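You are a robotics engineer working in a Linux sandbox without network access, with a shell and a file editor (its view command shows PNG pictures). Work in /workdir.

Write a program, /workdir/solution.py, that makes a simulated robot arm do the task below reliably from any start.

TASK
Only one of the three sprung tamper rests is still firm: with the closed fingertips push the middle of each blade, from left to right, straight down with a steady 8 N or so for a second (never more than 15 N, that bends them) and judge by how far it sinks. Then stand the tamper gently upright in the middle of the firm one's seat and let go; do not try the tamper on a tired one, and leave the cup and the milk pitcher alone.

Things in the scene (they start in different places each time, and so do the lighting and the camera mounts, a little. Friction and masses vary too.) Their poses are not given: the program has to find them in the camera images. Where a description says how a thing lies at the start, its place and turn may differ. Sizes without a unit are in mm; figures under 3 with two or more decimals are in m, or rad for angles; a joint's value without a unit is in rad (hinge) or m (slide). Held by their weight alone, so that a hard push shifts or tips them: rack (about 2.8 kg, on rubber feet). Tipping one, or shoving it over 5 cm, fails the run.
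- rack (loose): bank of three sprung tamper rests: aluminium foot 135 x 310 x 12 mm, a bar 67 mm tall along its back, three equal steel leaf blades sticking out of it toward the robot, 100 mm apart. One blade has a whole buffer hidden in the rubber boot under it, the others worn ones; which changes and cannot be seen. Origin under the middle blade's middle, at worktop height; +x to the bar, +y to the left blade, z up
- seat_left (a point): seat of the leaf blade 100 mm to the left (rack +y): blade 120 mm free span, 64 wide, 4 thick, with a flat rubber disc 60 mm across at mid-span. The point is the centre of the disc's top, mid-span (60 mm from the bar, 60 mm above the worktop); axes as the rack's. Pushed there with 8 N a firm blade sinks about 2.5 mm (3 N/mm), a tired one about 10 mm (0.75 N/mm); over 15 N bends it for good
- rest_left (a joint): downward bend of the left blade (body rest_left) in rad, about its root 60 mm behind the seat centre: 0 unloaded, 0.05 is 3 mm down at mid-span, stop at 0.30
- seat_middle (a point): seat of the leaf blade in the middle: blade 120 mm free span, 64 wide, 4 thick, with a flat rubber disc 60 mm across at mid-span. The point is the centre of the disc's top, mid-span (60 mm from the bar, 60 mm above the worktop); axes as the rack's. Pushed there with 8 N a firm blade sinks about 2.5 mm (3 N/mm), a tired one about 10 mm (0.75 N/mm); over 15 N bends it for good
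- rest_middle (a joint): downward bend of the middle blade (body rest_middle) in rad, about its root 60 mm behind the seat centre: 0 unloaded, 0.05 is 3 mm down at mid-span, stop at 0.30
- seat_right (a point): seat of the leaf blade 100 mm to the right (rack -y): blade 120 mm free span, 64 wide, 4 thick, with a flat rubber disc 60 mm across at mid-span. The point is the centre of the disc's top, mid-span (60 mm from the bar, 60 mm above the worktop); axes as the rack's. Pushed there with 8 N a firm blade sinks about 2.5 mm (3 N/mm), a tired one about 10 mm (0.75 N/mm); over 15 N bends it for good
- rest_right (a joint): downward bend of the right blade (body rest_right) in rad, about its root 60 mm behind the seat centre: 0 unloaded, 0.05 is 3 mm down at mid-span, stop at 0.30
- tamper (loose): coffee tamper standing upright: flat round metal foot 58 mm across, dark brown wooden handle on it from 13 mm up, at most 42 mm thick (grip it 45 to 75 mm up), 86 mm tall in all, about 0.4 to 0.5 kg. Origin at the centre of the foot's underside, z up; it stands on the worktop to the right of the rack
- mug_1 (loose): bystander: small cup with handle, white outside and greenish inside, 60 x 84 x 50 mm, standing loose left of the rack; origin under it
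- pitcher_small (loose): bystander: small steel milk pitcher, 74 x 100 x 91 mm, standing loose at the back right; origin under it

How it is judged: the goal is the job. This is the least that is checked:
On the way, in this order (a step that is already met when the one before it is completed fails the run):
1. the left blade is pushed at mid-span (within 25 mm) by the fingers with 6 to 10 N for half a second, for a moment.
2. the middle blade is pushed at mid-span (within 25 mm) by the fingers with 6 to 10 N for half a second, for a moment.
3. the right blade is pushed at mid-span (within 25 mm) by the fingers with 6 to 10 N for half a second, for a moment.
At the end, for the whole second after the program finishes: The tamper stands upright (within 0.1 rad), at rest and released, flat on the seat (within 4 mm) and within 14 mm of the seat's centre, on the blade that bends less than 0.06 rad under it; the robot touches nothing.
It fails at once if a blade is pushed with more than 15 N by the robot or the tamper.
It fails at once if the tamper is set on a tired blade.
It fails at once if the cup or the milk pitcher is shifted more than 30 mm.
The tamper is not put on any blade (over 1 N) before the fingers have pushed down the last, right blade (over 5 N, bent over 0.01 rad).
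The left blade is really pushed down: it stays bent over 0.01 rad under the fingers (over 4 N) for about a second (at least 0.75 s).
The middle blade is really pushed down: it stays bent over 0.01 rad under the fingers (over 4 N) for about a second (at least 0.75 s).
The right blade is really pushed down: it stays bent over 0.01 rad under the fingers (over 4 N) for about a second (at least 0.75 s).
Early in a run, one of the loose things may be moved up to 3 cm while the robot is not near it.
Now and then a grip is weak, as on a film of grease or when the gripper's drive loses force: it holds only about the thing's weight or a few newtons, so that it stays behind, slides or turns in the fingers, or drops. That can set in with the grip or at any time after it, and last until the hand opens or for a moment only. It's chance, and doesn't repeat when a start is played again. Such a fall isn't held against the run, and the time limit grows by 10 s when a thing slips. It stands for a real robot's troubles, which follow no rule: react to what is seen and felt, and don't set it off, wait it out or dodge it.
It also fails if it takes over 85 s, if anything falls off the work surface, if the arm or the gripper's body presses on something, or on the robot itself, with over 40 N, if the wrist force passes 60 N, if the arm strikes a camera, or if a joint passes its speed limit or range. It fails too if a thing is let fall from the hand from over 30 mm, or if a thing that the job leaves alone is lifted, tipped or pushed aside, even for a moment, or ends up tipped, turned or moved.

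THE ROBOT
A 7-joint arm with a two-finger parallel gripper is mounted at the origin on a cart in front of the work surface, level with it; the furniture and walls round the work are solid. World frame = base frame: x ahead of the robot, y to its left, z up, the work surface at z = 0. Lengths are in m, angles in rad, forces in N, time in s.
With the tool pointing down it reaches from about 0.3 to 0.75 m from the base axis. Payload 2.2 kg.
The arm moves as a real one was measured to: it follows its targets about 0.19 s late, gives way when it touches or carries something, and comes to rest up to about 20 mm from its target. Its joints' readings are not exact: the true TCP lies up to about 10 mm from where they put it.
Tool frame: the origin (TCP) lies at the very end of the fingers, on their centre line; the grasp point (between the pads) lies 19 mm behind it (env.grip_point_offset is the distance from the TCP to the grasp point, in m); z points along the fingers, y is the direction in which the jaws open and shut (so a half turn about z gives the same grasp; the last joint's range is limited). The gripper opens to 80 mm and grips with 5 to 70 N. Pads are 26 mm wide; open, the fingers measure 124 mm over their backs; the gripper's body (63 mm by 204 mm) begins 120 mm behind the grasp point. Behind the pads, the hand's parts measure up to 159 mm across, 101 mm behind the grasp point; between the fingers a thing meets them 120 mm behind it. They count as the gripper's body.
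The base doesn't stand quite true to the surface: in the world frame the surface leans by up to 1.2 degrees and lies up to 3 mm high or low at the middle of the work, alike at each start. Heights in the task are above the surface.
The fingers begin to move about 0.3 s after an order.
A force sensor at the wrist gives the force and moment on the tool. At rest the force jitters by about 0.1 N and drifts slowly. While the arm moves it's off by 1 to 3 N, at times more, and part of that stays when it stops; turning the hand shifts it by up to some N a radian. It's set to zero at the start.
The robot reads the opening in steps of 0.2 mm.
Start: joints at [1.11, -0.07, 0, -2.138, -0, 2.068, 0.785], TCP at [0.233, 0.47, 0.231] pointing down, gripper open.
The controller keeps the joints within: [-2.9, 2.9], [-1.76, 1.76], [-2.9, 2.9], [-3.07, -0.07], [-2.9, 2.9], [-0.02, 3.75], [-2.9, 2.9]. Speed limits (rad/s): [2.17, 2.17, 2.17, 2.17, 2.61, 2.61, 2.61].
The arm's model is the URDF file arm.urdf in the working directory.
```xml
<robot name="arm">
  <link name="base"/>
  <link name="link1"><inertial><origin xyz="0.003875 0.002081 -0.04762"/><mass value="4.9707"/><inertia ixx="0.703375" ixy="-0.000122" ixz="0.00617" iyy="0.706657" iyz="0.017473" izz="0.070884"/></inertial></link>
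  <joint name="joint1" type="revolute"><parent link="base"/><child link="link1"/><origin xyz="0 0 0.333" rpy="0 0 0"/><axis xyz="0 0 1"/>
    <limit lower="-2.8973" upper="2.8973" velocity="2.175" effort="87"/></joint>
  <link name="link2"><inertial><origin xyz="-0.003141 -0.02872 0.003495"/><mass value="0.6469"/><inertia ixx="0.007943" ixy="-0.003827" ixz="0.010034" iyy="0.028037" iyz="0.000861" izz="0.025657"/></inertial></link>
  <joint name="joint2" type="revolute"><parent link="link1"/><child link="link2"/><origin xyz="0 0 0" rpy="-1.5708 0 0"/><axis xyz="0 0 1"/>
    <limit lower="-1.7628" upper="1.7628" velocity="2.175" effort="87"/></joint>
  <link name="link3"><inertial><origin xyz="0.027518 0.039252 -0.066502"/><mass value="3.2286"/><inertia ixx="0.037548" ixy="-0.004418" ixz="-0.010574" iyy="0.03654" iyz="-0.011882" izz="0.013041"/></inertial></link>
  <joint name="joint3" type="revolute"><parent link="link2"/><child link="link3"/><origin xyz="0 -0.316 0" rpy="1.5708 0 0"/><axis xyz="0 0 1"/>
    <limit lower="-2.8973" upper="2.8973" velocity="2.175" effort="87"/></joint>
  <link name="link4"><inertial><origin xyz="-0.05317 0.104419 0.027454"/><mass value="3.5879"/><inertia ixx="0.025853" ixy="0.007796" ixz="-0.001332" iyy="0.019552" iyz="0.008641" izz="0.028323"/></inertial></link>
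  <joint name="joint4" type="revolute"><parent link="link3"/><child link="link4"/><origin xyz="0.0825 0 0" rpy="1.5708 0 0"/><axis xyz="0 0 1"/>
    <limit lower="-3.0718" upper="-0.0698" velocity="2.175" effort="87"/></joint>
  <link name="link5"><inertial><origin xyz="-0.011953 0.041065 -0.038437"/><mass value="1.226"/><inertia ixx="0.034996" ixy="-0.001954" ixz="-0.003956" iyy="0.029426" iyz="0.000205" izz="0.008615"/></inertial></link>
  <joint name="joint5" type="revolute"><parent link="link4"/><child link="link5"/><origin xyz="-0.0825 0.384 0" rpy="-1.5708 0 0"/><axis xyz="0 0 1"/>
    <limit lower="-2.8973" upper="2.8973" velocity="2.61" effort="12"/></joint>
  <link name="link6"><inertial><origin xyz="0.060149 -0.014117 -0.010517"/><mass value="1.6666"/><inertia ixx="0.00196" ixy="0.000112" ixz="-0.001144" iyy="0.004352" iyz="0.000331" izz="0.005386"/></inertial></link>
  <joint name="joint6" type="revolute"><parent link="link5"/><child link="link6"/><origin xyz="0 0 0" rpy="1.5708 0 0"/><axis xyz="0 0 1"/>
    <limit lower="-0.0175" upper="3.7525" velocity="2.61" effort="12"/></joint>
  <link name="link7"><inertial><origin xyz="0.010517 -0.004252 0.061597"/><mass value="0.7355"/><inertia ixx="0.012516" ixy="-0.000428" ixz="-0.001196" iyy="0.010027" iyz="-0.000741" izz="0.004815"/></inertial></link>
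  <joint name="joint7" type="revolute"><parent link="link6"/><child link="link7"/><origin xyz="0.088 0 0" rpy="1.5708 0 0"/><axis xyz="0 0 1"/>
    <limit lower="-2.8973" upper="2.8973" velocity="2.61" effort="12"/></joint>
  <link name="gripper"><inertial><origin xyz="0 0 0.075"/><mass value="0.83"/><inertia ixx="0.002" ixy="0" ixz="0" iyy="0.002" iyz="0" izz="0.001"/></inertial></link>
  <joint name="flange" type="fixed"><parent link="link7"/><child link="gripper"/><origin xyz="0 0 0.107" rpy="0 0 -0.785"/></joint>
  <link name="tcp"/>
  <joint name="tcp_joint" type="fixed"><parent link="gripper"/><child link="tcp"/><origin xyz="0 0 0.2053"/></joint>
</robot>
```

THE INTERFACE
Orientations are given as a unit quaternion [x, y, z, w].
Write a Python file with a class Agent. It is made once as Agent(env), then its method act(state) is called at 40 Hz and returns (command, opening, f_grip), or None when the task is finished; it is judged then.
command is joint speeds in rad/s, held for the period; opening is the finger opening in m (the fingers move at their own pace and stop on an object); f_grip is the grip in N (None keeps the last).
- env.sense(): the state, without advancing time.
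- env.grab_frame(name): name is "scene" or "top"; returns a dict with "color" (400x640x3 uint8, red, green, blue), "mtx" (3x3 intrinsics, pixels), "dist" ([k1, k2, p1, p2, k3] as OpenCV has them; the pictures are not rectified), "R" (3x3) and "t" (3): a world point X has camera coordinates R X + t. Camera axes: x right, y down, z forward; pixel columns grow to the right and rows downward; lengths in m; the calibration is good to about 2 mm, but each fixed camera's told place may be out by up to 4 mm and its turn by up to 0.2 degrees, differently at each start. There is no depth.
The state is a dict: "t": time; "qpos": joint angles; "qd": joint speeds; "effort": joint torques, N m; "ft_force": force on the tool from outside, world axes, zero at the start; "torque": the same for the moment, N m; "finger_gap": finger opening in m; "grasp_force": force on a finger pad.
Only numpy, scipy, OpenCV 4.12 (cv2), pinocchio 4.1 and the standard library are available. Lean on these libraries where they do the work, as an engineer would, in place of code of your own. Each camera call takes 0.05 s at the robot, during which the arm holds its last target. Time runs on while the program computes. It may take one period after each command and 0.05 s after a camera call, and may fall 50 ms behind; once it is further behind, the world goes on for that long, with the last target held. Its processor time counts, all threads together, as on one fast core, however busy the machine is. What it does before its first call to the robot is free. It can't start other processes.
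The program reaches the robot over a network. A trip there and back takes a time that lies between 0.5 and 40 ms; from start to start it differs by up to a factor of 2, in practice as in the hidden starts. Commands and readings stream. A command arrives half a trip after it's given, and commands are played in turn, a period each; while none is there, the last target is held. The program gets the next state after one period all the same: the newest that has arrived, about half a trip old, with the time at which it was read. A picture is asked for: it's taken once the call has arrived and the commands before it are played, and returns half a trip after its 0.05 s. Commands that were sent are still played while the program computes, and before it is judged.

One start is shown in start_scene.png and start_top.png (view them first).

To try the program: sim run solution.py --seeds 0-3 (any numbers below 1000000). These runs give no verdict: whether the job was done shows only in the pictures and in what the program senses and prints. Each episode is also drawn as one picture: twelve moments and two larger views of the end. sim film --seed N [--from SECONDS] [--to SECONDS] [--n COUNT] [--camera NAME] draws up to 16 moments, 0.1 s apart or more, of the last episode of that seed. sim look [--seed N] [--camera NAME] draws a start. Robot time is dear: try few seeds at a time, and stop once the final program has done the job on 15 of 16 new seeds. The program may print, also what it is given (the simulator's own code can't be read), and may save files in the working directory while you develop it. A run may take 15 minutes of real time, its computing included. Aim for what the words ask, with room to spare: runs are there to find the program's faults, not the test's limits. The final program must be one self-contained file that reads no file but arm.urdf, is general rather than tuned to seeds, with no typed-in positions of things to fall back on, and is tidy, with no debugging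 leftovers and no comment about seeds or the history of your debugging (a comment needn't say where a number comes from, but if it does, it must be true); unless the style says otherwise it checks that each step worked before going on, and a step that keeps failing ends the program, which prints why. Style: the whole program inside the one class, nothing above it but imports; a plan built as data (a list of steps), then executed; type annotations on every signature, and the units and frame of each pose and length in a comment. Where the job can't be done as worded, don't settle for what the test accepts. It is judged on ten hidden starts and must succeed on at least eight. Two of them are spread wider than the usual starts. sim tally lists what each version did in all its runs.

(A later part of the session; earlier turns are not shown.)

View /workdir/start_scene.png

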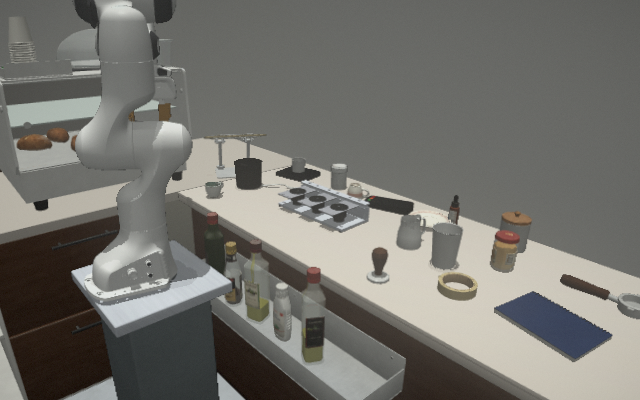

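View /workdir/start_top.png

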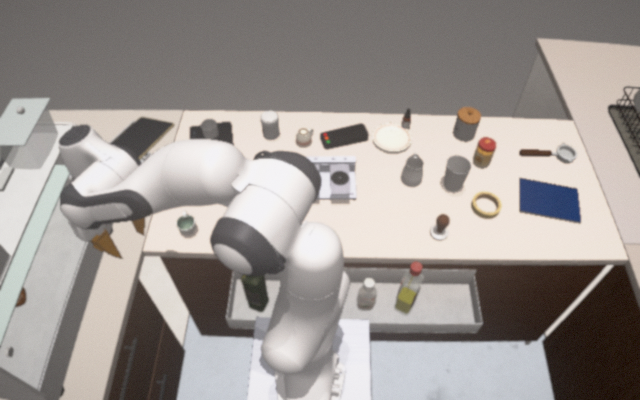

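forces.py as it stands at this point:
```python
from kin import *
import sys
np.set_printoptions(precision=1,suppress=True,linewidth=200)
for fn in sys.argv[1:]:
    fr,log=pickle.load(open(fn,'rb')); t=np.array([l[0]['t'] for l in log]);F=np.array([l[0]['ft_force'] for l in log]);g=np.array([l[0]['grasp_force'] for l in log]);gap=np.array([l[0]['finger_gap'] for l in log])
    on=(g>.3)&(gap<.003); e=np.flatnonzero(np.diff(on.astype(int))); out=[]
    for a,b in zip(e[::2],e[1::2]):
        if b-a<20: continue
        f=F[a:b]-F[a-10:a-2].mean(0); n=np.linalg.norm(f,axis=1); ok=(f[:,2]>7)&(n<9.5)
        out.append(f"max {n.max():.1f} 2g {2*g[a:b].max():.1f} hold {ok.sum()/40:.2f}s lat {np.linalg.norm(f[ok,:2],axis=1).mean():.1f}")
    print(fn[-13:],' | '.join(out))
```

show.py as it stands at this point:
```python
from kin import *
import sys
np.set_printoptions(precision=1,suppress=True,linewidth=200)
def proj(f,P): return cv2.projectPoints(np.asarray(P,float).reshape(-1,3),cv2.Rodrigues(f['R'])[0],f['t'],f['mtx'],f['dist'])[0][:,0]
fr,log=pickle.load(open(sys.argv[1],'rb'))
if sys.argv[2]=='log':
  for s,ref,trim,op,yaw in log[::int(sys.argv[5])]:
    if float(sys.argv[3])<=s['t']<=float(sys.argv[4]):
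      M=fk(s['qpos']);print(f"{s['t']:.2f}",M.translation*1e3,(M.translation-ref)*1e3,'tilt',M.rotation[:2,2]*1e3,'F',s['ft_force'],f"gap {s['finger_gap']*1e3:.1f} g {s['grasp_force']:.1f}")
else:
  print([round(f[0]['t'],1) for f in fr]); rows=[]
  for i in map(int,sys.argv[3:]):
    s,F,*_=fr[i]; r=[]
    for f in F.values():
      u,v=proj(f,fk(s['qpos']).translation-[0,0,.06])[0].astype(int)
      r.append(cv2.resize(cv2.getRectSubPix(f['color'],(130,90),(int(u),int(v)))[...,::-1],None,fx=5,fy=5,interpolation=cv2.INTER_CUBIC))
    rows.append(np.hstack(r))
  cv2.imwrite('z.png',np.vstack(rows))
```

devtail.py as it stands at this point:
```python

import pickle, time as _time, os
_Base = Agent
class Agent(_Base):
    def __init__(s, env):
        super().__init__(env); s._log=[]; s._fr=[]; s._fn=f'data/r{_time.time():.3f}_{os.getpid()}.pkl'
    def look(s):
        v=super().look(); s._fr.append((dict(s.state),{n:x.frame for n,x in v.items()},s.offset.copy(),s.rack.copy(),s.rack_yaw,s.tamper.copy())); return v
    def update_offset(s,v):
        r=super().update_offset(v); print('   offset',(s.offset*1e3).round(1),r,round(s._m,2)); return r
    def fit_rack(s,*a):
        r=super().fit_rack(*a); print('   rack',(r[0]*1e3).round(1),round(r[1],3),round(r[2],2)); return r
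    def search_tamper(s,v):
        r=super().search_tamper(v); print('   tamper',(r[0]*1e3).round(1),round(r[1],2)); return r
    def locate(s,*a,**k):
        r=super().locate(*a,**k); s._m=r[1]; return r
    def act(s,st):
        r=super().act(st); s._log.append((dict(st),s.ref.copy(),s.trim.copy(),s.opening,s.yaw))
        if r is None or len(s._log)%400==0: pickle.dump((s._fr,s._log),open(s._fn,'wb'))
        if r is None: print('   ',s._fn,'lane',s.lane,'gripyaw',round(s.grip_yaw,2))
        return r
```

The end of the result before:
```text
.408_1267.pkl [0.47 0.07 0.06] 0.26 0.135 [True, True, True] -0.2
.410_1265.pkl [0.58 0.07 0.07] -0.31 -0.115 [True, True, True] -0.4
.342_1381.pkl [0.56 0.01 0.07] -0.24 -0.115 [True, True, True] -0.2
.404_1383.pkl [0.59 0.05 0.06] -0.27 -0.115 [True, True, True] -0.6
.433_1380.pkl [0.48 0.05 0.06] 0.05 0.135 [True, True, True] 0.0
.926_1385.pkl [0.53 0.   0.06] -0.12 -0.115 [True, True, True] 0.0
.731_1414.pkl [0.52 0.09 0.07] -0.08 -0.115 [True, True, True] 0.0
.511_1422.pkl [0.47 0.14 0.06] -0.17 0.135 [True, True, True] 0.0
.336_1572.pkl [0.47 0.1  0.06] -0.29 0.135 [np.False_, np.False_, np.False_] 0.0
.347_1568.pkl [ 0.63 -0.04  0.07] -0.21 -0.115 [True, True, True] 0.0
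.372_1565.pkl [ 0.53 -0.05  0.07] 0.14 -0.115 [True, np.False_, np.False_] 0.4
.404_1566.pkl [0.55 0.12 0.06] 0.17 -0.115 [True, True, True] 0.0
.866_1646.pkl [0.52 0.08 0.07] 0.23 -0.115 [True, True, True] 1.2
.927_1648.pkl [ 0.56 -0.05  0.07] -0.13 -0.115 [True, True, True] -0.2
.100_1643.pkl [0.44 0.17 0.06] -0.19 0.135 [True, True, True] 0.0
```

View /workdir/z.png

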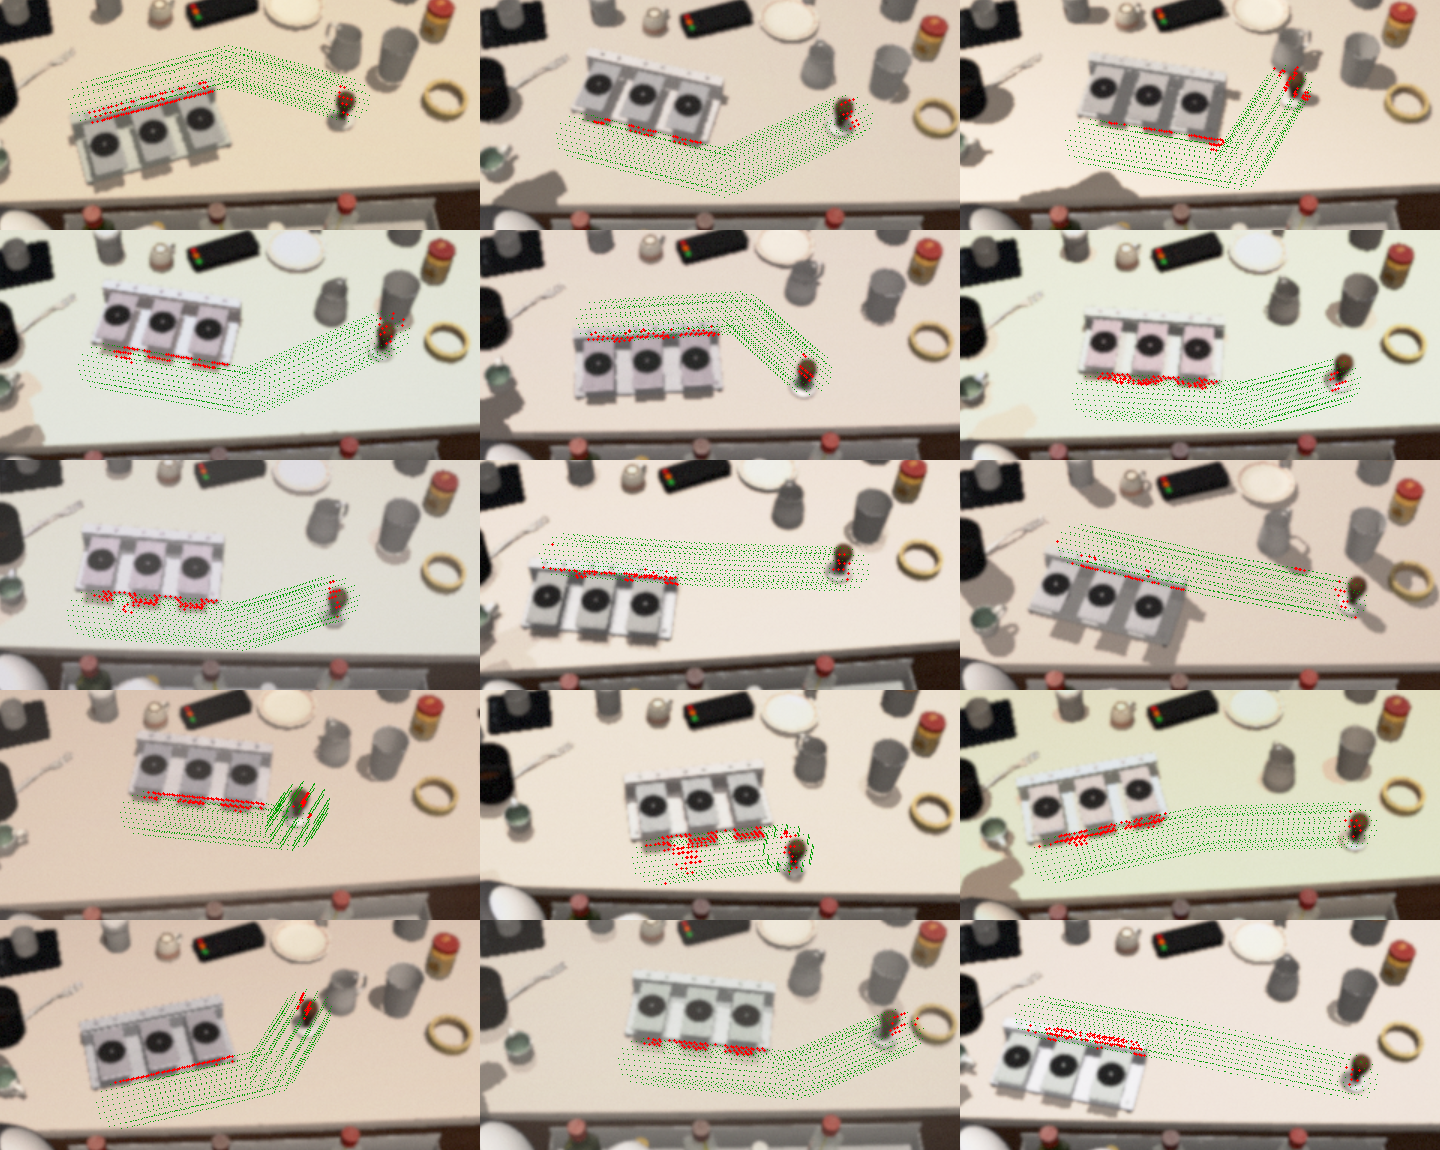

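```bash
cd /workdir; mkdir -p old; mv data/r*.pkl old/; sed -i "s/'lane',s.lane/'lane',s.lane,s.way_is_free/" devtail.py; cat solution.py devtail.py > dev.py; (cat dev.py; echo "DELAYS=[3.0,4.2]"; cat inject.py) > devdrop.py;  sim run devdrop.py --seeds 12-14 | grep -v "^       \(rack\|offset\)"; python3 forces.py data/r*.pkl
```

```text
seed 12: ran (70.81 s, 0.92 s of it while the program computed)
  peaks (forces smoothed over 0.04 s; joint_speed as a share of its limit): {'wrist_N': 10.19, 'joint_speed': 0.83}
  printed:
    [  2.2 s] rack at [0.444 0.17  0.064] m, turned -0.19 rad
    [ 13.2 s] left blade sinks 3.0 mm
    [ 21.5 s] middle blade sinks 11.0 mm
    [ 29.5 s] right blade sinks 11.5 mm
    [ 29.6 s] the left blade is the firm one
       tamper [ 440.5 -433.3   -5.5] 0.91
    [ 29.6 s] tamper at [ 0.441 -0.433 -0.005] m
       inject after 4.2 at 41.7
    [ 39.4 s] holding the tamper, 3.9 N
    [ 42.1 s] 'carry' failed: the grip is slipping
       tamper [ 481.1 -234.8   -3.2] 0.93
    [ 45.3 s] tamper at [ 0.481 -0.235 -0.003] m
    [ 52.2 s] holding the tamper, 4.0 N
    [ 69.3 s] tamper 2.0 mm from the seat's centre
    [ 69.3 s] done: the tamper stands on the left rest
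        data/r1799226145.067_1844.pkl lane 0.135 True gripyaw 0.0
seed 13: ran (68.4 s, 0.72 s of it while the program computed)
  peaks (forces smoothed over 0.04 s; joint_speed as a share of its limit): {'wrist_N': 9.34, 'joint_speed': 0.83}
  printed:
    [  2.2 s] rack at [ 0.556 -0.051  0.067] m, turned -0.15 rad
    [ 13.5 s] left blade sinks 2.8 mm
    [ 21.7 s] middle blade sinks 10.8 mm
    [ 29.9 s] right blade sinks 9.9 mm
    [ 29.9 s] the left blade is the firm one
       tamper [ 515.8 -473.2   -2. ] 0.9
    [ 29.9 s] tamper at [ 0.516 -0.473 -0.002] m
       inject after 3.0 at 39.6
    [ 38.5 s] holding the tamper, 3.8 N
    [ 40.0 s] 'carry' failed: the grip is slipping
       tamper [ 4.805e+02 -4.030e+02 -4.000e-01] 0.96
    [ 43.5 s] tamper at [ 0.481 -0.403 -0.   ] m
    [ 51.1 s] holding the tamper, 4.3 N
    [ 66.9 s] tamper 5.8 mm from the seat's centre
    [ 66.9 s] done: the tamper stands on the left rest
        data/r1799226144.927_1848.pkl lane -0.115 True gripyaw 0.0
seed 14: ran (65.01 s, 0.92 s of it while the program computed)
  peaks (forces smoothed over 0.04 s; joint_speed as a share of its limit): {'wrist_N': 10.09, 'joint_speed': 0.83}
  printed:
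    [  2.2 s] rack at [0.519 0.076 0.065] m, turned 0.21 rad
    [ 12.6 s] left blade sinks 8.4 mm
    [ 21.2 s] middle blade sinks 3.0 mm
    [ 29.0 s] right blade sinks 9.3 mm
    [ 29.1 s] the middle blade is the firm one
       tamper [ 612.2 -248.6   -1.8] 0.92
    [ 29.1 s] tamper at [ 0.612 -0.249 -0.002] m
       inject after 3.0 at 39.1
    [ 38.0 s] holding the tamper, 4.1 N
    [ 39.5 s] 'carry' failed: the grip is slipping
       tamper [ 5.296e+02 -2.101e+02 -3.000e-01] 0.92
    [ 42.7 s] tamper at [ 0.53 -0.21 -0.  ] m
    [ 49.9 s] holding the tamper, 4.8 N
    [ 63.5 s] tamper 1.1 mm from the seat's centre
    [ 63.5 s] done: the tamper stands on the middle rest
        data/r1799226144.823_1846.pkl lane -0.115 True gripyaw 0.0
seed 12 drawn, picture: /workdir/pics/film_21_12.png
seed 13 drawn, picture: /workdir/pics/film_21_13.png
seed 14 drawn, picture: /workdir/pics/film_21_14.png
3 run
.823_1846.pkl max 8.5 2g 8.1 hold 1.62s lat 1.5 | max 10.3 2g 10.0 hold 2.73s lat 1.2 | max 8.2 2g 8.1 hold 1.48s lat 1.6
.927_1848.pkl max 9.5 2g 9.2 hold 2.77s lat 1.4 | max 8.1 2g 7.9 hold 1.65s lat 1.4 | max 8.3 2g 7.8 hold 1.70s lat 1.6
.067_1844.pkl max 10.6 2g 10.1 hold 2.60s lat 1.5 | max 8.2 2g 7.8 hold 1.90s lat 0.9 | max 8.3 2g 7.9 hold 2.02s lat 1.1
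```

```bash
cd /workdir; f=data/r1799226145.067_1844.pkl; python3 show.py $f log 8.8 12.2 2; python3 show.py $f log 50 67 10
```

```text
8.82 [464.6 263.5  69.5] [1.6 1.1 4.3] tilt [-0.6  1.3] F [-1.5  1.2  5.5] gap 0.5 g 2.6
8.87 [464.5 263.6  69.4] [1.9 1.2 4.5] tilt [-0.6  1.2] F [-1.6  0.9  5.3] gap 0.5 g 2.7
8.92 [464.6 263.5  69.3] [2.1 1.2 4.8] tilt [-0.6  1.2] F [-1.9  0.6  5.7] gap 0.5 g 2.8
8.97 [464.6 263.6  69.2] [2.4 1.4 5. ] tilt [-0.5  1.2] F [-1.9  0.7  5.8] gap 0.5 g 2.9
9.02 [464.5 263.6  69.2] [2.6 1.5 5.2] tilt [-0.5  1.1] F [-1.7  0.7  6.3] gap 0.5 g 2.9
9.07 [464.6 263.6  69.2] [2.9 1.6 5.3] tilt [-0.4  1.1] F [-1.9  0.9  6.5] gap 0.5 g 3.0
9.12 [464.6 263.6  69.1] [3.1 1.7 5.5] tilt [-0.5  1. ] F [-1.8  0.5  6.3] gap 0.5 g 3.1
9.17 [464.5 263.6  69. ] [3.4 1.8 5.7] tilt [-0.5  1. ] F [-1.9  0.4  6.3] gap 0.5 g 3.1
9.22 [464.5 263.6  69. ] [3.7 2.  5.9] tilt [-0.5  1. ] F [-2.   0.3  6.6] gap 0.5 g 3.2
9.27 [464.6 263.7  69. ] [4.  2.1 6.1] tilt [-0.4  1. ] F [-1.8  0.3  6.7] gap 0.5 g 3.2
9.32 [464.6 263.7  69. ] [4.2 2.3 6.2] tilt [-0.3  0.9] F [-1.9  0.1  6.8] gap 0.5 g 3.3
9.37 [464.6 263.6  68.9] [4.5 2.4 6.4] tilt [-0.3  0.9] F [-2.   0.2  6.5] gap 0.5 g 3.3
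9.42 [464.6 263.7  68.9] [4.8 2.6 6.5] tilt [-0.2  0.9] F [-2.1  0.2  6.9] gap 0.5 g 3.3
9.47 [464.6 263.6  68.9] [5.1 2.6 6.6] tilt [-0.1  0.7] F [-2.1  0.4  7.1] gap 0.5 g 3.4
9.52 [464.5 263.6  68.8] [5.3 2.7 6.6] tilt [-0.1  0.6] F [-2.   0.4  7.2] gap 0.5 g 3.5
9.57 [464.5 263.6  68.7] [5.6 2.8 6.7] tilt [-0.   0.6] F [-2.   0.5  7.2] gap 0.5 g 3.6
9.62 [464.6 263.6  68.7] [5.9 2.9 6.8] tilt [0.2 0.6] F [-1.8  0.5  7.5] gap 0.5 g 3.7
9.67 [464.5 263.6  68.6] [6.1 3.  6.7] tilt [0.2 0.6] F [-2.1  0.5  7.5] gap 0.5 g 3.7
9.72 [464.5 263.6  68.6] [6.4 3.1 6.8] tilt [0.2 0.6] F [-2.   0.6  7.7] gap 0.5 g 3.8
9.77 [464.5 263.6  68.5] [6.7 3.2 6.8] tilt [0.3 0.8] F [-2.2  0.7  7.7] gap 0.5 g 3.8
9.82 [464.6 263.6  68.5] [7.1 3.2 6.9] tilt [0.5 0.9] F [-2.3  0.9  7.9] gap 0.5 g 3.9
9.87 [464.6 263.6  68.5] [7.4 3.2 6.8] tilt [0.5 1. ] F [-2.2  0.9  8. ] gap 0.5 g 3.9
9.92 [464.6 263.6  68.5] [7.7 3.3 6.9] tilt [0.5 1.2] F [-2.3  0.8  8. ] gap 0.5 g 4.0
9.97 [464.6 263.5  68.4] [7.9 3.3 6.8] tilt [0.5 1.3] F [-2.2  1.1  8.2] gap 0.5 g 4.0
10.02 [464.5 263.6  68.4] [8.2 3.4 6.8] tilt [0.6 1.5] F [-2.3  1.   8.3] gap 0.5 g 4.0
10.07 [464.5 263.6  68.4] [8.5 3.4 6.7] tilt [0.5 1.6] F [-2.3  1.   8.1] gap 0.5 g 4.1
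10.12 [464.5 263.6  68.3] [8.8 3.5 6.8] tilt [0.6 1.7] F [-2.1  0.9  8.3] gap 0.5 g 4.1
10.17 [464.5 263.5  68.3] [9.1 3.4 6.7] tilt [0.6 1.7] F [-2.1  1.1  8.2] gap 0.5 g 4.1
10.22 [464.5 263.5  68.3] [9.4 3.4 6.7] tilt [0.7 1.9] F [-2.1  1.4  8.2] gap 0.5 g 4.2
10.27 [464.5 263.5  68.3] [9.7 3.5 6.7] tilt [0.7 2. ] F [-2.   1.3  8.5] gap 0.5 g 4.2
10.32 [464.5 263.5  68.2] [9.9 3.5 6.7] tilt [0.7 2. ] F [-2.   1.4  8.6] gap 0.5 g 4.2
10.37 [464.5 263.5  68.2] [10.2  3.5  6.6] tilt [0.9 2. ] F [-2.   1.1  8.5] gap 0.5 g 4.3
10.42 [464.5 263.6  68.2] [10.5  3.5  6.5] tilt [1.3 1.9] F [-2.1  1.2  8.7] gap 0.5 g 4.3
10.47 [464.5 263.6  68.1] [10.7  3.6  6.4] tilt [1.8 1.7] F [-1.8  1.4  8.9] gap 0.5 g 4.4
10.52 [464.5 263.6  68.1] [11.   3.6  6.3] tilt [2.3 1.4] F [-2.1  1.2  8.7] gap 0.5 g 4.4
10.57 [464.5 263.6  68. ] [11.2  3.6  6.1] tilt [2.9 1.2] F [-1.6  1.2  9. ] gap 0.5 g 4.5
10.62 [464.5 263.5  68. ] [11.5  3.6  6. ] tilt [3.4 0.9] F [-1.9  1.   9.2] gap 0.5 g 4.6
10.67 [464.5 263.6  68. ] [11.8  3.8  5.8] tilt [4.1 0.7] F [-1.9  1.   9.4] gap 0.5 g 4.6
10.72 [464.4 263.6  67.9] [11.9  3.8  5.6] tilt [4.5 0.4] F [-1.8  0.8  9.6] gap 0.5 g 4.7
10.77 [464.4 263.6  67.8] [12.2  3.9  5.4] tilt [5.  0.2] F [-1.9  0.9  9.5] gap 0.5 g 4.7
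10.82 [464.4 263.6  67.8] [12.5  4.   5.2] tilt [ 5.5 -0. ] F [-1.7  0.7  9.8] gap 0.5 g 4.8
10.87 [464.4 263.7  67.8] [12.7  4.1  5. ] tilt [ 6.  -0.2] F [-1.8  1.1  9.9] gap 0.5 g 4.9
10.92 [464.4 263.6  67.7] [13.   4.2  4.7] tilt [ 6.5 -0.4] F [-1.9  0.6  9.8] gap 0.5 g 4.9
10.97 [464.4 263.7  67.6] [13.2  4.2  4.5] tilt [ 6.8 -0.6] F [-1.7  0.7 10.1] gap 0.5 g 5.0
11.02 [464.4 263.7  67.6] [13.4  4.4  4.2] tilt [ 7.4 -0.8] F [-1.7  0.5 10.2] gap 0.5 g 5.0
11.07 [464.4 263.7  67.6] [13.7  4.5  4. ] tilt [ 7.8 -1. ] F [-1.7  0.8 10.2] gap 0.5 g 5.0
11.12 [464.4 263.7  67.6] [13.8  4.5  3.8] tilt [ 8.2 -1.1] F [-1.3  0.8 10. ] gap 0.5 g 5.0
11.17 [464.3 263.6  67.7] [14.   4.5  3.7] tilt [ 8.7 -1.4] F [-1.4  0.8  9.5] gap 0.5 g 4.8
11.22 [464.3 263.7  67.8] [14.1  4.7  3.8] tilt [ 9.2 -1.4] F [-1.1  0.9  9.2] gap 0.5 g 4.6
11.27 [464.3 263.7  67.9] [14.3  4.7  3.8] tilt [ 9.8 -1.7] F [-1.1  1.1  9.1] gap 0.5 g 4.5
11.32 [464.3 263.6  68. ] [14.4  4.6  3.8] tilt [10.5 -1.8] F [-1.1  1.3  8.8] gap 0.5 g 4.4
11.37 [464.3 263.6  68. ] [14.6  4.6  3.8] tilt [11. -2.] F [-1.   1.4  8.8] gap 0.5 g 4.4
11.42 [464.3 263.6  68. ] [14.8  4.6  3.8] tilt [11.6 -2.2] F [-0.8  1.3  8.7] gap 0.5 g 4.3
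11.47 [464.3 263.6  68.1] [14.9  4.7  3.8] tilt [12.1 -2.4] F [-0.7  1.1  8.8] gap 0.5 g 4.3
11.52 [464.3 263.6  68.1] [15.   4.7  3.8] tilt [12.6 -2.5] F [-0.5  1.2  8.9] gap 0.5 g 4.3
11.57 [464.3 263.6  68.1] [15.   4.7  3.8] tilt [12.9 -2.7] F [-0.4  1.2  8.6] gap 0.5 g 4.2
11.62 [464.3 263.6  68.1] [15.1  4.7  3.7] tilt [13.3 -2.8] F [-0.6  1.3  8.9] gap 0.5 g 4.2
11.67 [464.3 263.6  68.1] [15.2  4.7  3.7] tilt [13.6 -2.9] F [-0.3  1.6  8.6] gap 0.5 g 4.1
11.72 [464.3 263.6  68.2] [15.2  4.7  3.7] tilt [13.9 -3. ] F [-0.2  1.6  8.5] gap 0.5 g 4.1
11.77 [464.3 263.7  68.2] [15.4  4.7  3.8] tilt [14.2 -3. ] F [-0.3  1.5  8.4] gap 0.5 g 4.1
11.82 [464.2 263.7  68.2] [15.4  4.6  3.8] tilt [14.3 -3.2] F [-0.3  1.5  8.2] gap 0.5 g 4.1
11.87 [464.3 263.7  68.2] [15.5  4.7  3.8] tilt [14.6 -3.2] F [-0.1  1.6  8.1] gap 0.5 g 4.1
11.92 [464.3 263.6  68.2] [15.6  4.6  3.8] tilt [14.8 -3.3] F [0.  1.5 8.3] gap 0.5 g 4.1
11.97 [464.3 263.7  68.2] [15.6  4.6  3.8] tilt [15.  -3.4] F [-0.1  1.7  8.2] gap 0.5 g 4.0
12.02 [464.3 263.7  68.2] [15.6  4.6  3.8] tilt [15.2 -3.4] F [0.  1.5 8.3] gap 0.5 g 4.0
12.07 [464.3 263.7  68.2] [15.7  4.6  3.8] tilt [15.3 -3.4] F [-0.   1.6  8.3] gap 0.5 g 4.0
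12.12 [464.2 263.7  68.2] [15.7  4.5  3.9] tilt [15.5 -3.5] F [-0.2  1.7  8.3] gap 0.5 g 4.0
12.17 [464.2 263.7  68.2] [15.7  4.5  3.9] tilt [15.5 -3.5] F [0.1 1.7 8.4] gap 0.5 g 4.0
50.21 [ 478.6 -238.9   39.2] [ 0.5 -0.2 -1.4] tilt [2.4 0.2] F [0.2 1.6 0.3] gap 49.9 g 0.0
50.46 [ 478.7 -239.3   39.3] [ 0.6 -0.7 -1.4] tilt [ 2.8 -1.1] F [1.  1.7 0.3] gap 36.5 g 50.0
50.71 [ 478.7 -239.3   39.3] [-0.  -0.  -3.4] tilt [ 2.8 -1. ] F [0.7 1.7 0.5] gap 36.5 g 50.0
50.96 [ 478.7 -239.3   39.3] [ -0.   0. -10.] tilt [ 2.8 -1. ] F [0.8 1.6 0.2] gap 36.5 g 50.0
51.21 [ 478.7 -239.7   39.6] [ -0.   -0.4 -16.6] tilt [ 3.2 -1.5] F [ 0.1  2.  -3.9] gap 36.5 g 50.0
51.46 [ 479.4 -242.3   42.9] [  0.7  -3.  -15.8] tilt [ 7.8 -6.2] F [ 0.2  1.8 -4.1] gap 36.5 g 50.0
51.71 [ 479.9 -241.3   47.1] [  1.2  -2.  -11.5] tilt [ 8.8 -5.3] F [ 0.5  1.4 -4.5] gap 36.5 g 50.0
51.96 [ 479.2 -239.8   56.2] [ 0.5 -0.5 -2.5] tilt [ 3.7 -2. ] F [ 0.   1.7 -4.5] gap 36.5 g 50.0
52.21 [ 479.1 -239.3   60.2] [ 0.3 -0.1  1.5] tilt [ 0.8 -0.8] F [ 0.2  1.5 -4. ] gap 36.5 g 50.0
52.46 [ 478.8 -239.    60.1] [-0.6 -1.6  1.5] tilt [-0.2  0.4] F [ 0.2  1.6 -4.1] gap 36.5 g 50.0
52.71 [ 479.4 -237.5   60.1] [-2.5 -7.6  1.4] tilt [-0.4  0.6] F [ 0.2  1.3 -4. ] gap 36.5 g 50.0
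52.96 [ 483.7 -228.6   60.1] [ -2.9 -12.2   1.4] tilt [-0.4  0.7] F [ 0.6  1.4 -4.1] gap 36.5 g 50.0
53.21 [ 490.7 -211.9   59.8] [ -2.4 -14.7   1.2] tilt [-1.   0.9] F [-0.3  1.6 -4.6] gap 36.5 g 50.0
53.46 [ 496.1 -189.7   57.9] [ -5.4 -16.8  -0.8] tilt [-5.9  2.5] F [ 0.3  1.7 -4.9] gap 36.5 g 50.0
53.71 [ 502.8 -163.9   56.9] [ -8.6 -19.8  -1.8] tilt [-8.9  2.8] F [-0.   1.5 -4.4] gap 36.5 g 50.0
53.96 [ 511.8 -134.7   57.9] [-10.6 -23.   -0.8] tilt [-7.4  1.2] F [ 0.5  0.9 -4. ] gap 36.5 g 50.0
54.21 [ 520.1 -102.    58.4] [-14.1 -25.7  -0.4] tilt [-6.3  0.5] F [ 0.2  0.6 -5.5] gap 36.5 g 50.0
54.46 [534.2 -67.2  62.3] [ -9.1 -29.2   2.6] tilt [ 4.8 -0.3] F [-0.8  1.1 -4.6] gap 36.5 g 50.0
54.71 [547.5 -27.3  63. ] [ -3.5 -28.8   1.9] tilt [11.9  3.2] F [ 0.2  0.6 -4.5] gap 36.5 g 50.0
54.96 [555.7  13.4  61.8] [ -3.  -27.4  -0.7] tilt [9.7 2.4] F [ 0.2  1.9 -4. ] gap 36.5 g 50.0
55.21 [561.4  52.6  62.2] [ -4.7 -26.2  -1.7] tilt [2.  1.1] F [ 0.5  1.6 -2.9] gap 36.5 g 50.0
55.46 [567.7  88.9  64.3] [ -5.4 -25.8  -0.8] tilt [-2.8 -2.5] F [-0.   1.4 -3.1] gap 36.5 g 50.0
55.71 [574.  122.4  66.5] [ -5.5 -25.    0.3] tilt [-5.4 -8.2] F [-0.5  2.  -3.9] gap 36.5 g 50.0
55.96 [581.  155.3  67.3] [ -4.1 -20.5   0.1] tilt [-2.3 -3.4] F [ 0.9  1.3 -3.9] gap 36.5 g 50.0
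56.21 [587.6 183.1  66.8] [ -2.  -16.4  -1.2] tilt [ 1.9 -4.8] F [-0.4  1.6 -4.3] gap 36.5 g 50.0
56.46 [592.4 208.3  65.8] [-0.8 -9.4 -2.9] tilt [ 7.5 -0.4] F [ 0.2  2.4 -4.5] gap 36.5 g 50.0
56.71 [594.5 226.9  68.3] [-1.1 -2.9 -0.9] tilt [7.6 9.9] F [-0.   1.1 -3.7] gap 36.5 g 50.0
56.96 [596.1 235.6  69.9] [-0.6 -0.1  0.5] tilt [3.4 8.9] F [ 0.4  2.3 -3.6] gap 36.5 g 50.0
57.21 [597.8 236.7  69.5] [0.9 0.1 0.2] tilt [-0.  2.] F [-0.2  1.9 -4.1] gap 36.5 g 50.0
57.46 [597.9 236.1  69. ] [ 1.  -0.5 -0.4] tilt [-1.1 -1.3] F [ 0.4  1.5 -4.2] gap 36.5 g 50.0
57.71 [597.9 236.1  69. ] [ 1.  -0.5 -0.4] tilt [-1.2 -1.3] F [ 0.2  1.5 -4. ] gap 36.5 g 50.0
57.96 [597.9 236.1  69. ] [ 1.  -0.5 -7.8] tilt [-1.2 -1.3] F [ 0.3  1.7 -4.2] gap 36.5 g 50.0
58.21 [598.4 236.9  73.5] [  1.5   0.3 -22.2] tilt [-3.6 -1.3] F [ 0.2  2.1 -4.6] gap 36.5 g 50.0
58.46 [600.8 234.8  96.6] [  3.9  -1.8 -20.9] tilt [-0.3 -7.2] F [ 0.6  2.6 -4.5] gap 36.5 g 50.0
58.71 [599.3 236.5 124.3] [ 2.4 -0.1 -8.3] tilt [ 2.7 -4.3] F [-0.6  2.8 -4. ] gap 36.5 g 50.0
58.96 [596.4 236.9 139. ] [0.7 0.1 3.6] tilt [ 0.7 -1.5] F [ 0.2  1.3 -3.7] gap 36.5 g 50.0
59.21 [594.6 237.5 139.3] [11.5 -1.8  4. ] tilt [-3.2 -1. ] F [ 0.8  1.3 -3.4] gap 36.5 g 50.0
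59.46 [581.  238.8 138. ] [21.8 -5.2  2.6] tilt [-9.3 -7.9] F [ 0.9  1.7 -3.8] gap 36.5 g 50.0
59.71 [552.4 246.8 134.8] [23.3 -3.1 -0.5] tilt [-12.  -12.4] F [ 1.   1.9 -4.5] gap 36.5 g 50.0
59.96 [520.3 254.4 135.8] [20.9 -1.3  0.4] tilt [ 2.3 -9.1] F [ 0.3  2.3 -4.8] gap 36.5 g 50.0
60.21 [487.  258.5 137.5] [10.7 -1.7  2.1] tilt [0.1 5.7] F [ 0.4  2.  -3. ] gap 36.5 g 50.0
60.46 [464.7 260.4 135.1] [-0.4 -2.  -0.3] tilt [-5.9 10.6] F [-0.1  2.4 -4. ] gap 36.5 g 50.0
60.71 [458.3 261.6 133.6] [-6.1 -1.  -1.8] tilt [-5.4  6. ] F [ 0.1  2.3 -4.4] gap 36.5 g 50.0
60.96 [460.  260.5 134.1] [-4.5 -2.  -1.2] tilt [-0.1  2.3] F [ 0.6  1.5 -4. ] gap 36.5 g 50.0
61.21 [461.1 261.1 135.1] [-3.3 -1.4  1.6] tilt [2.4 2.1] F [-0.1  1.9 -4.5] gap 36.5 g 50.0
61.46 [463.9 261.6 135.4] [-0.5 -0.9  5.7] tilt [3.9 2.7] F [ 0.1  1.9 -3.9] gap 36.5 g 50.0
61.77 [464.2 261.9 130.8] [-0.2 -0.6  4.8] tilt [-3.7  0.1] F [ 0.2  1.5 -4.1] gap 36.5 g 50.0
62.02 [464.4 262.4 128.4] [-0.1 -0.1  6.1] tilt [-3.7 -2.1] F [ 0.6  1.5 -3.8] gap 36.5 g 50.0
62.27 [465.3 262.9 125.7] [0.9 0.4 7.3] tilt [-0.6 -5. ] F [ 0.3  1.5 -4.2] gap 36.5 g 50.0
62.52 [465.9 262.6 123.3] [1.5 0.1 8.5] tilt [ 0.3 -7.5] F [ 0.6  1.5 -4. ] gap 36.5 g 50.0
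62.77 [465.5 261.  120.3] [ 1.1 -1.5  9.3] tilt [  0.1 -10.6] F [ 0.3  1.1 -4.1] gap 36.5 g 50.0
63.02 [464.3 260.6 116.6] [-0.1 -1.9  9.4] tilt [-0.6 -9.7] F [-0.2  1.8 -4.2] gap 36.5 g 50.0
63.27 [463.7 262.5 112.9] [-0.7 -0.   9.4] tilt [-0.8 -2.2] F [-0.2  1.5 -3.8] gap 36.5 g 50.0
63.52 [464.  263.3 109.3] [-0.4  0.8  9.6] tilt [-0.6  0.8] F [ 0.3  1.5 -3.5] gap 36.5 g 50.0
63.77 [464.8 263.2 106.7] [0.5 0.7 9. ] tilt [0.6 0.9] F [-0.2  1.4 -1.3] gap 36.5 g 50.0
64.02 [465.4 263.1 106.6] [1.2 0.6 9.9] tilt [2.1 1.4] F [-0.1  1.7 -1.3] gap 36.5 g 50.0
64.27 [465.6 263.2 106.5] [ 1.7  0.8 10.4] tilt [2.8 1.4] F [-0.5  1.3 -0.8] gap 36.5 g 50.0
64.52 [465.7 263.2 106.5] [ 2.   0.9 10.7] tilt [3.2 1.3] F [-0.5  1.6 -0.6] gap 36.5 g 50.0
64.77 [465.7 263.2 106.4] [ 2.4  1.  10.9] tilt [3.4 1.5] F [-0.6  1.5 -0.3] gap 36.5 g 50.0
65.02 [465.7 263.2 106.4] [ 2.4  1.  10.9] tilt [3.5 1.6] F [-0.7  1.6 -0.2] gap 36.5 g 50.0
65.27 [466.3 263.3 106.4] [ 3.   1.1 10.9] tilt [5.7 1.8] F [ 0.8  1.6 -0.1] gap 47.3 g 0.0
65.52 [467.2 263.2 106.6] [ 0.1  0.  10.6] tilt [8.5 1.7] F [0.1 1.7 0.2] gap 71.4 g 0.0
65.77 [467.3 263.  106.6] [ 0.1 -0.2  4.5] tilt [8.4 1.7] F [0.4 1.8 0.2] gap 74.0 g 0.0
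66.02 [469.3 263.5 108.7] [ 2.1  0.3 -5.3] tilt [12.6  3.3] F [-0.1  2.1 -0.3] gap 74.0 g 0.0
66.27 [473.5 265.2 120.2] [  6.4   2.  -10.6] tilt [14.2 15.5] F [ 0.5  1.8 -0.7] gap 74.0 g 0.0
66.52 [471.5 265.  137.9] [  4.3   1.8 -12.4] tilt [ 4.  15.7] F [-0.5  0.8 -0.4] gap 74.0 g 0.0
66.77 [467.6 264.  157.5] [  0.5   0.7 -13. ] tilt [0.  4.8] F [0.  1.8 0.4] gap 74.0 g 0.0
```

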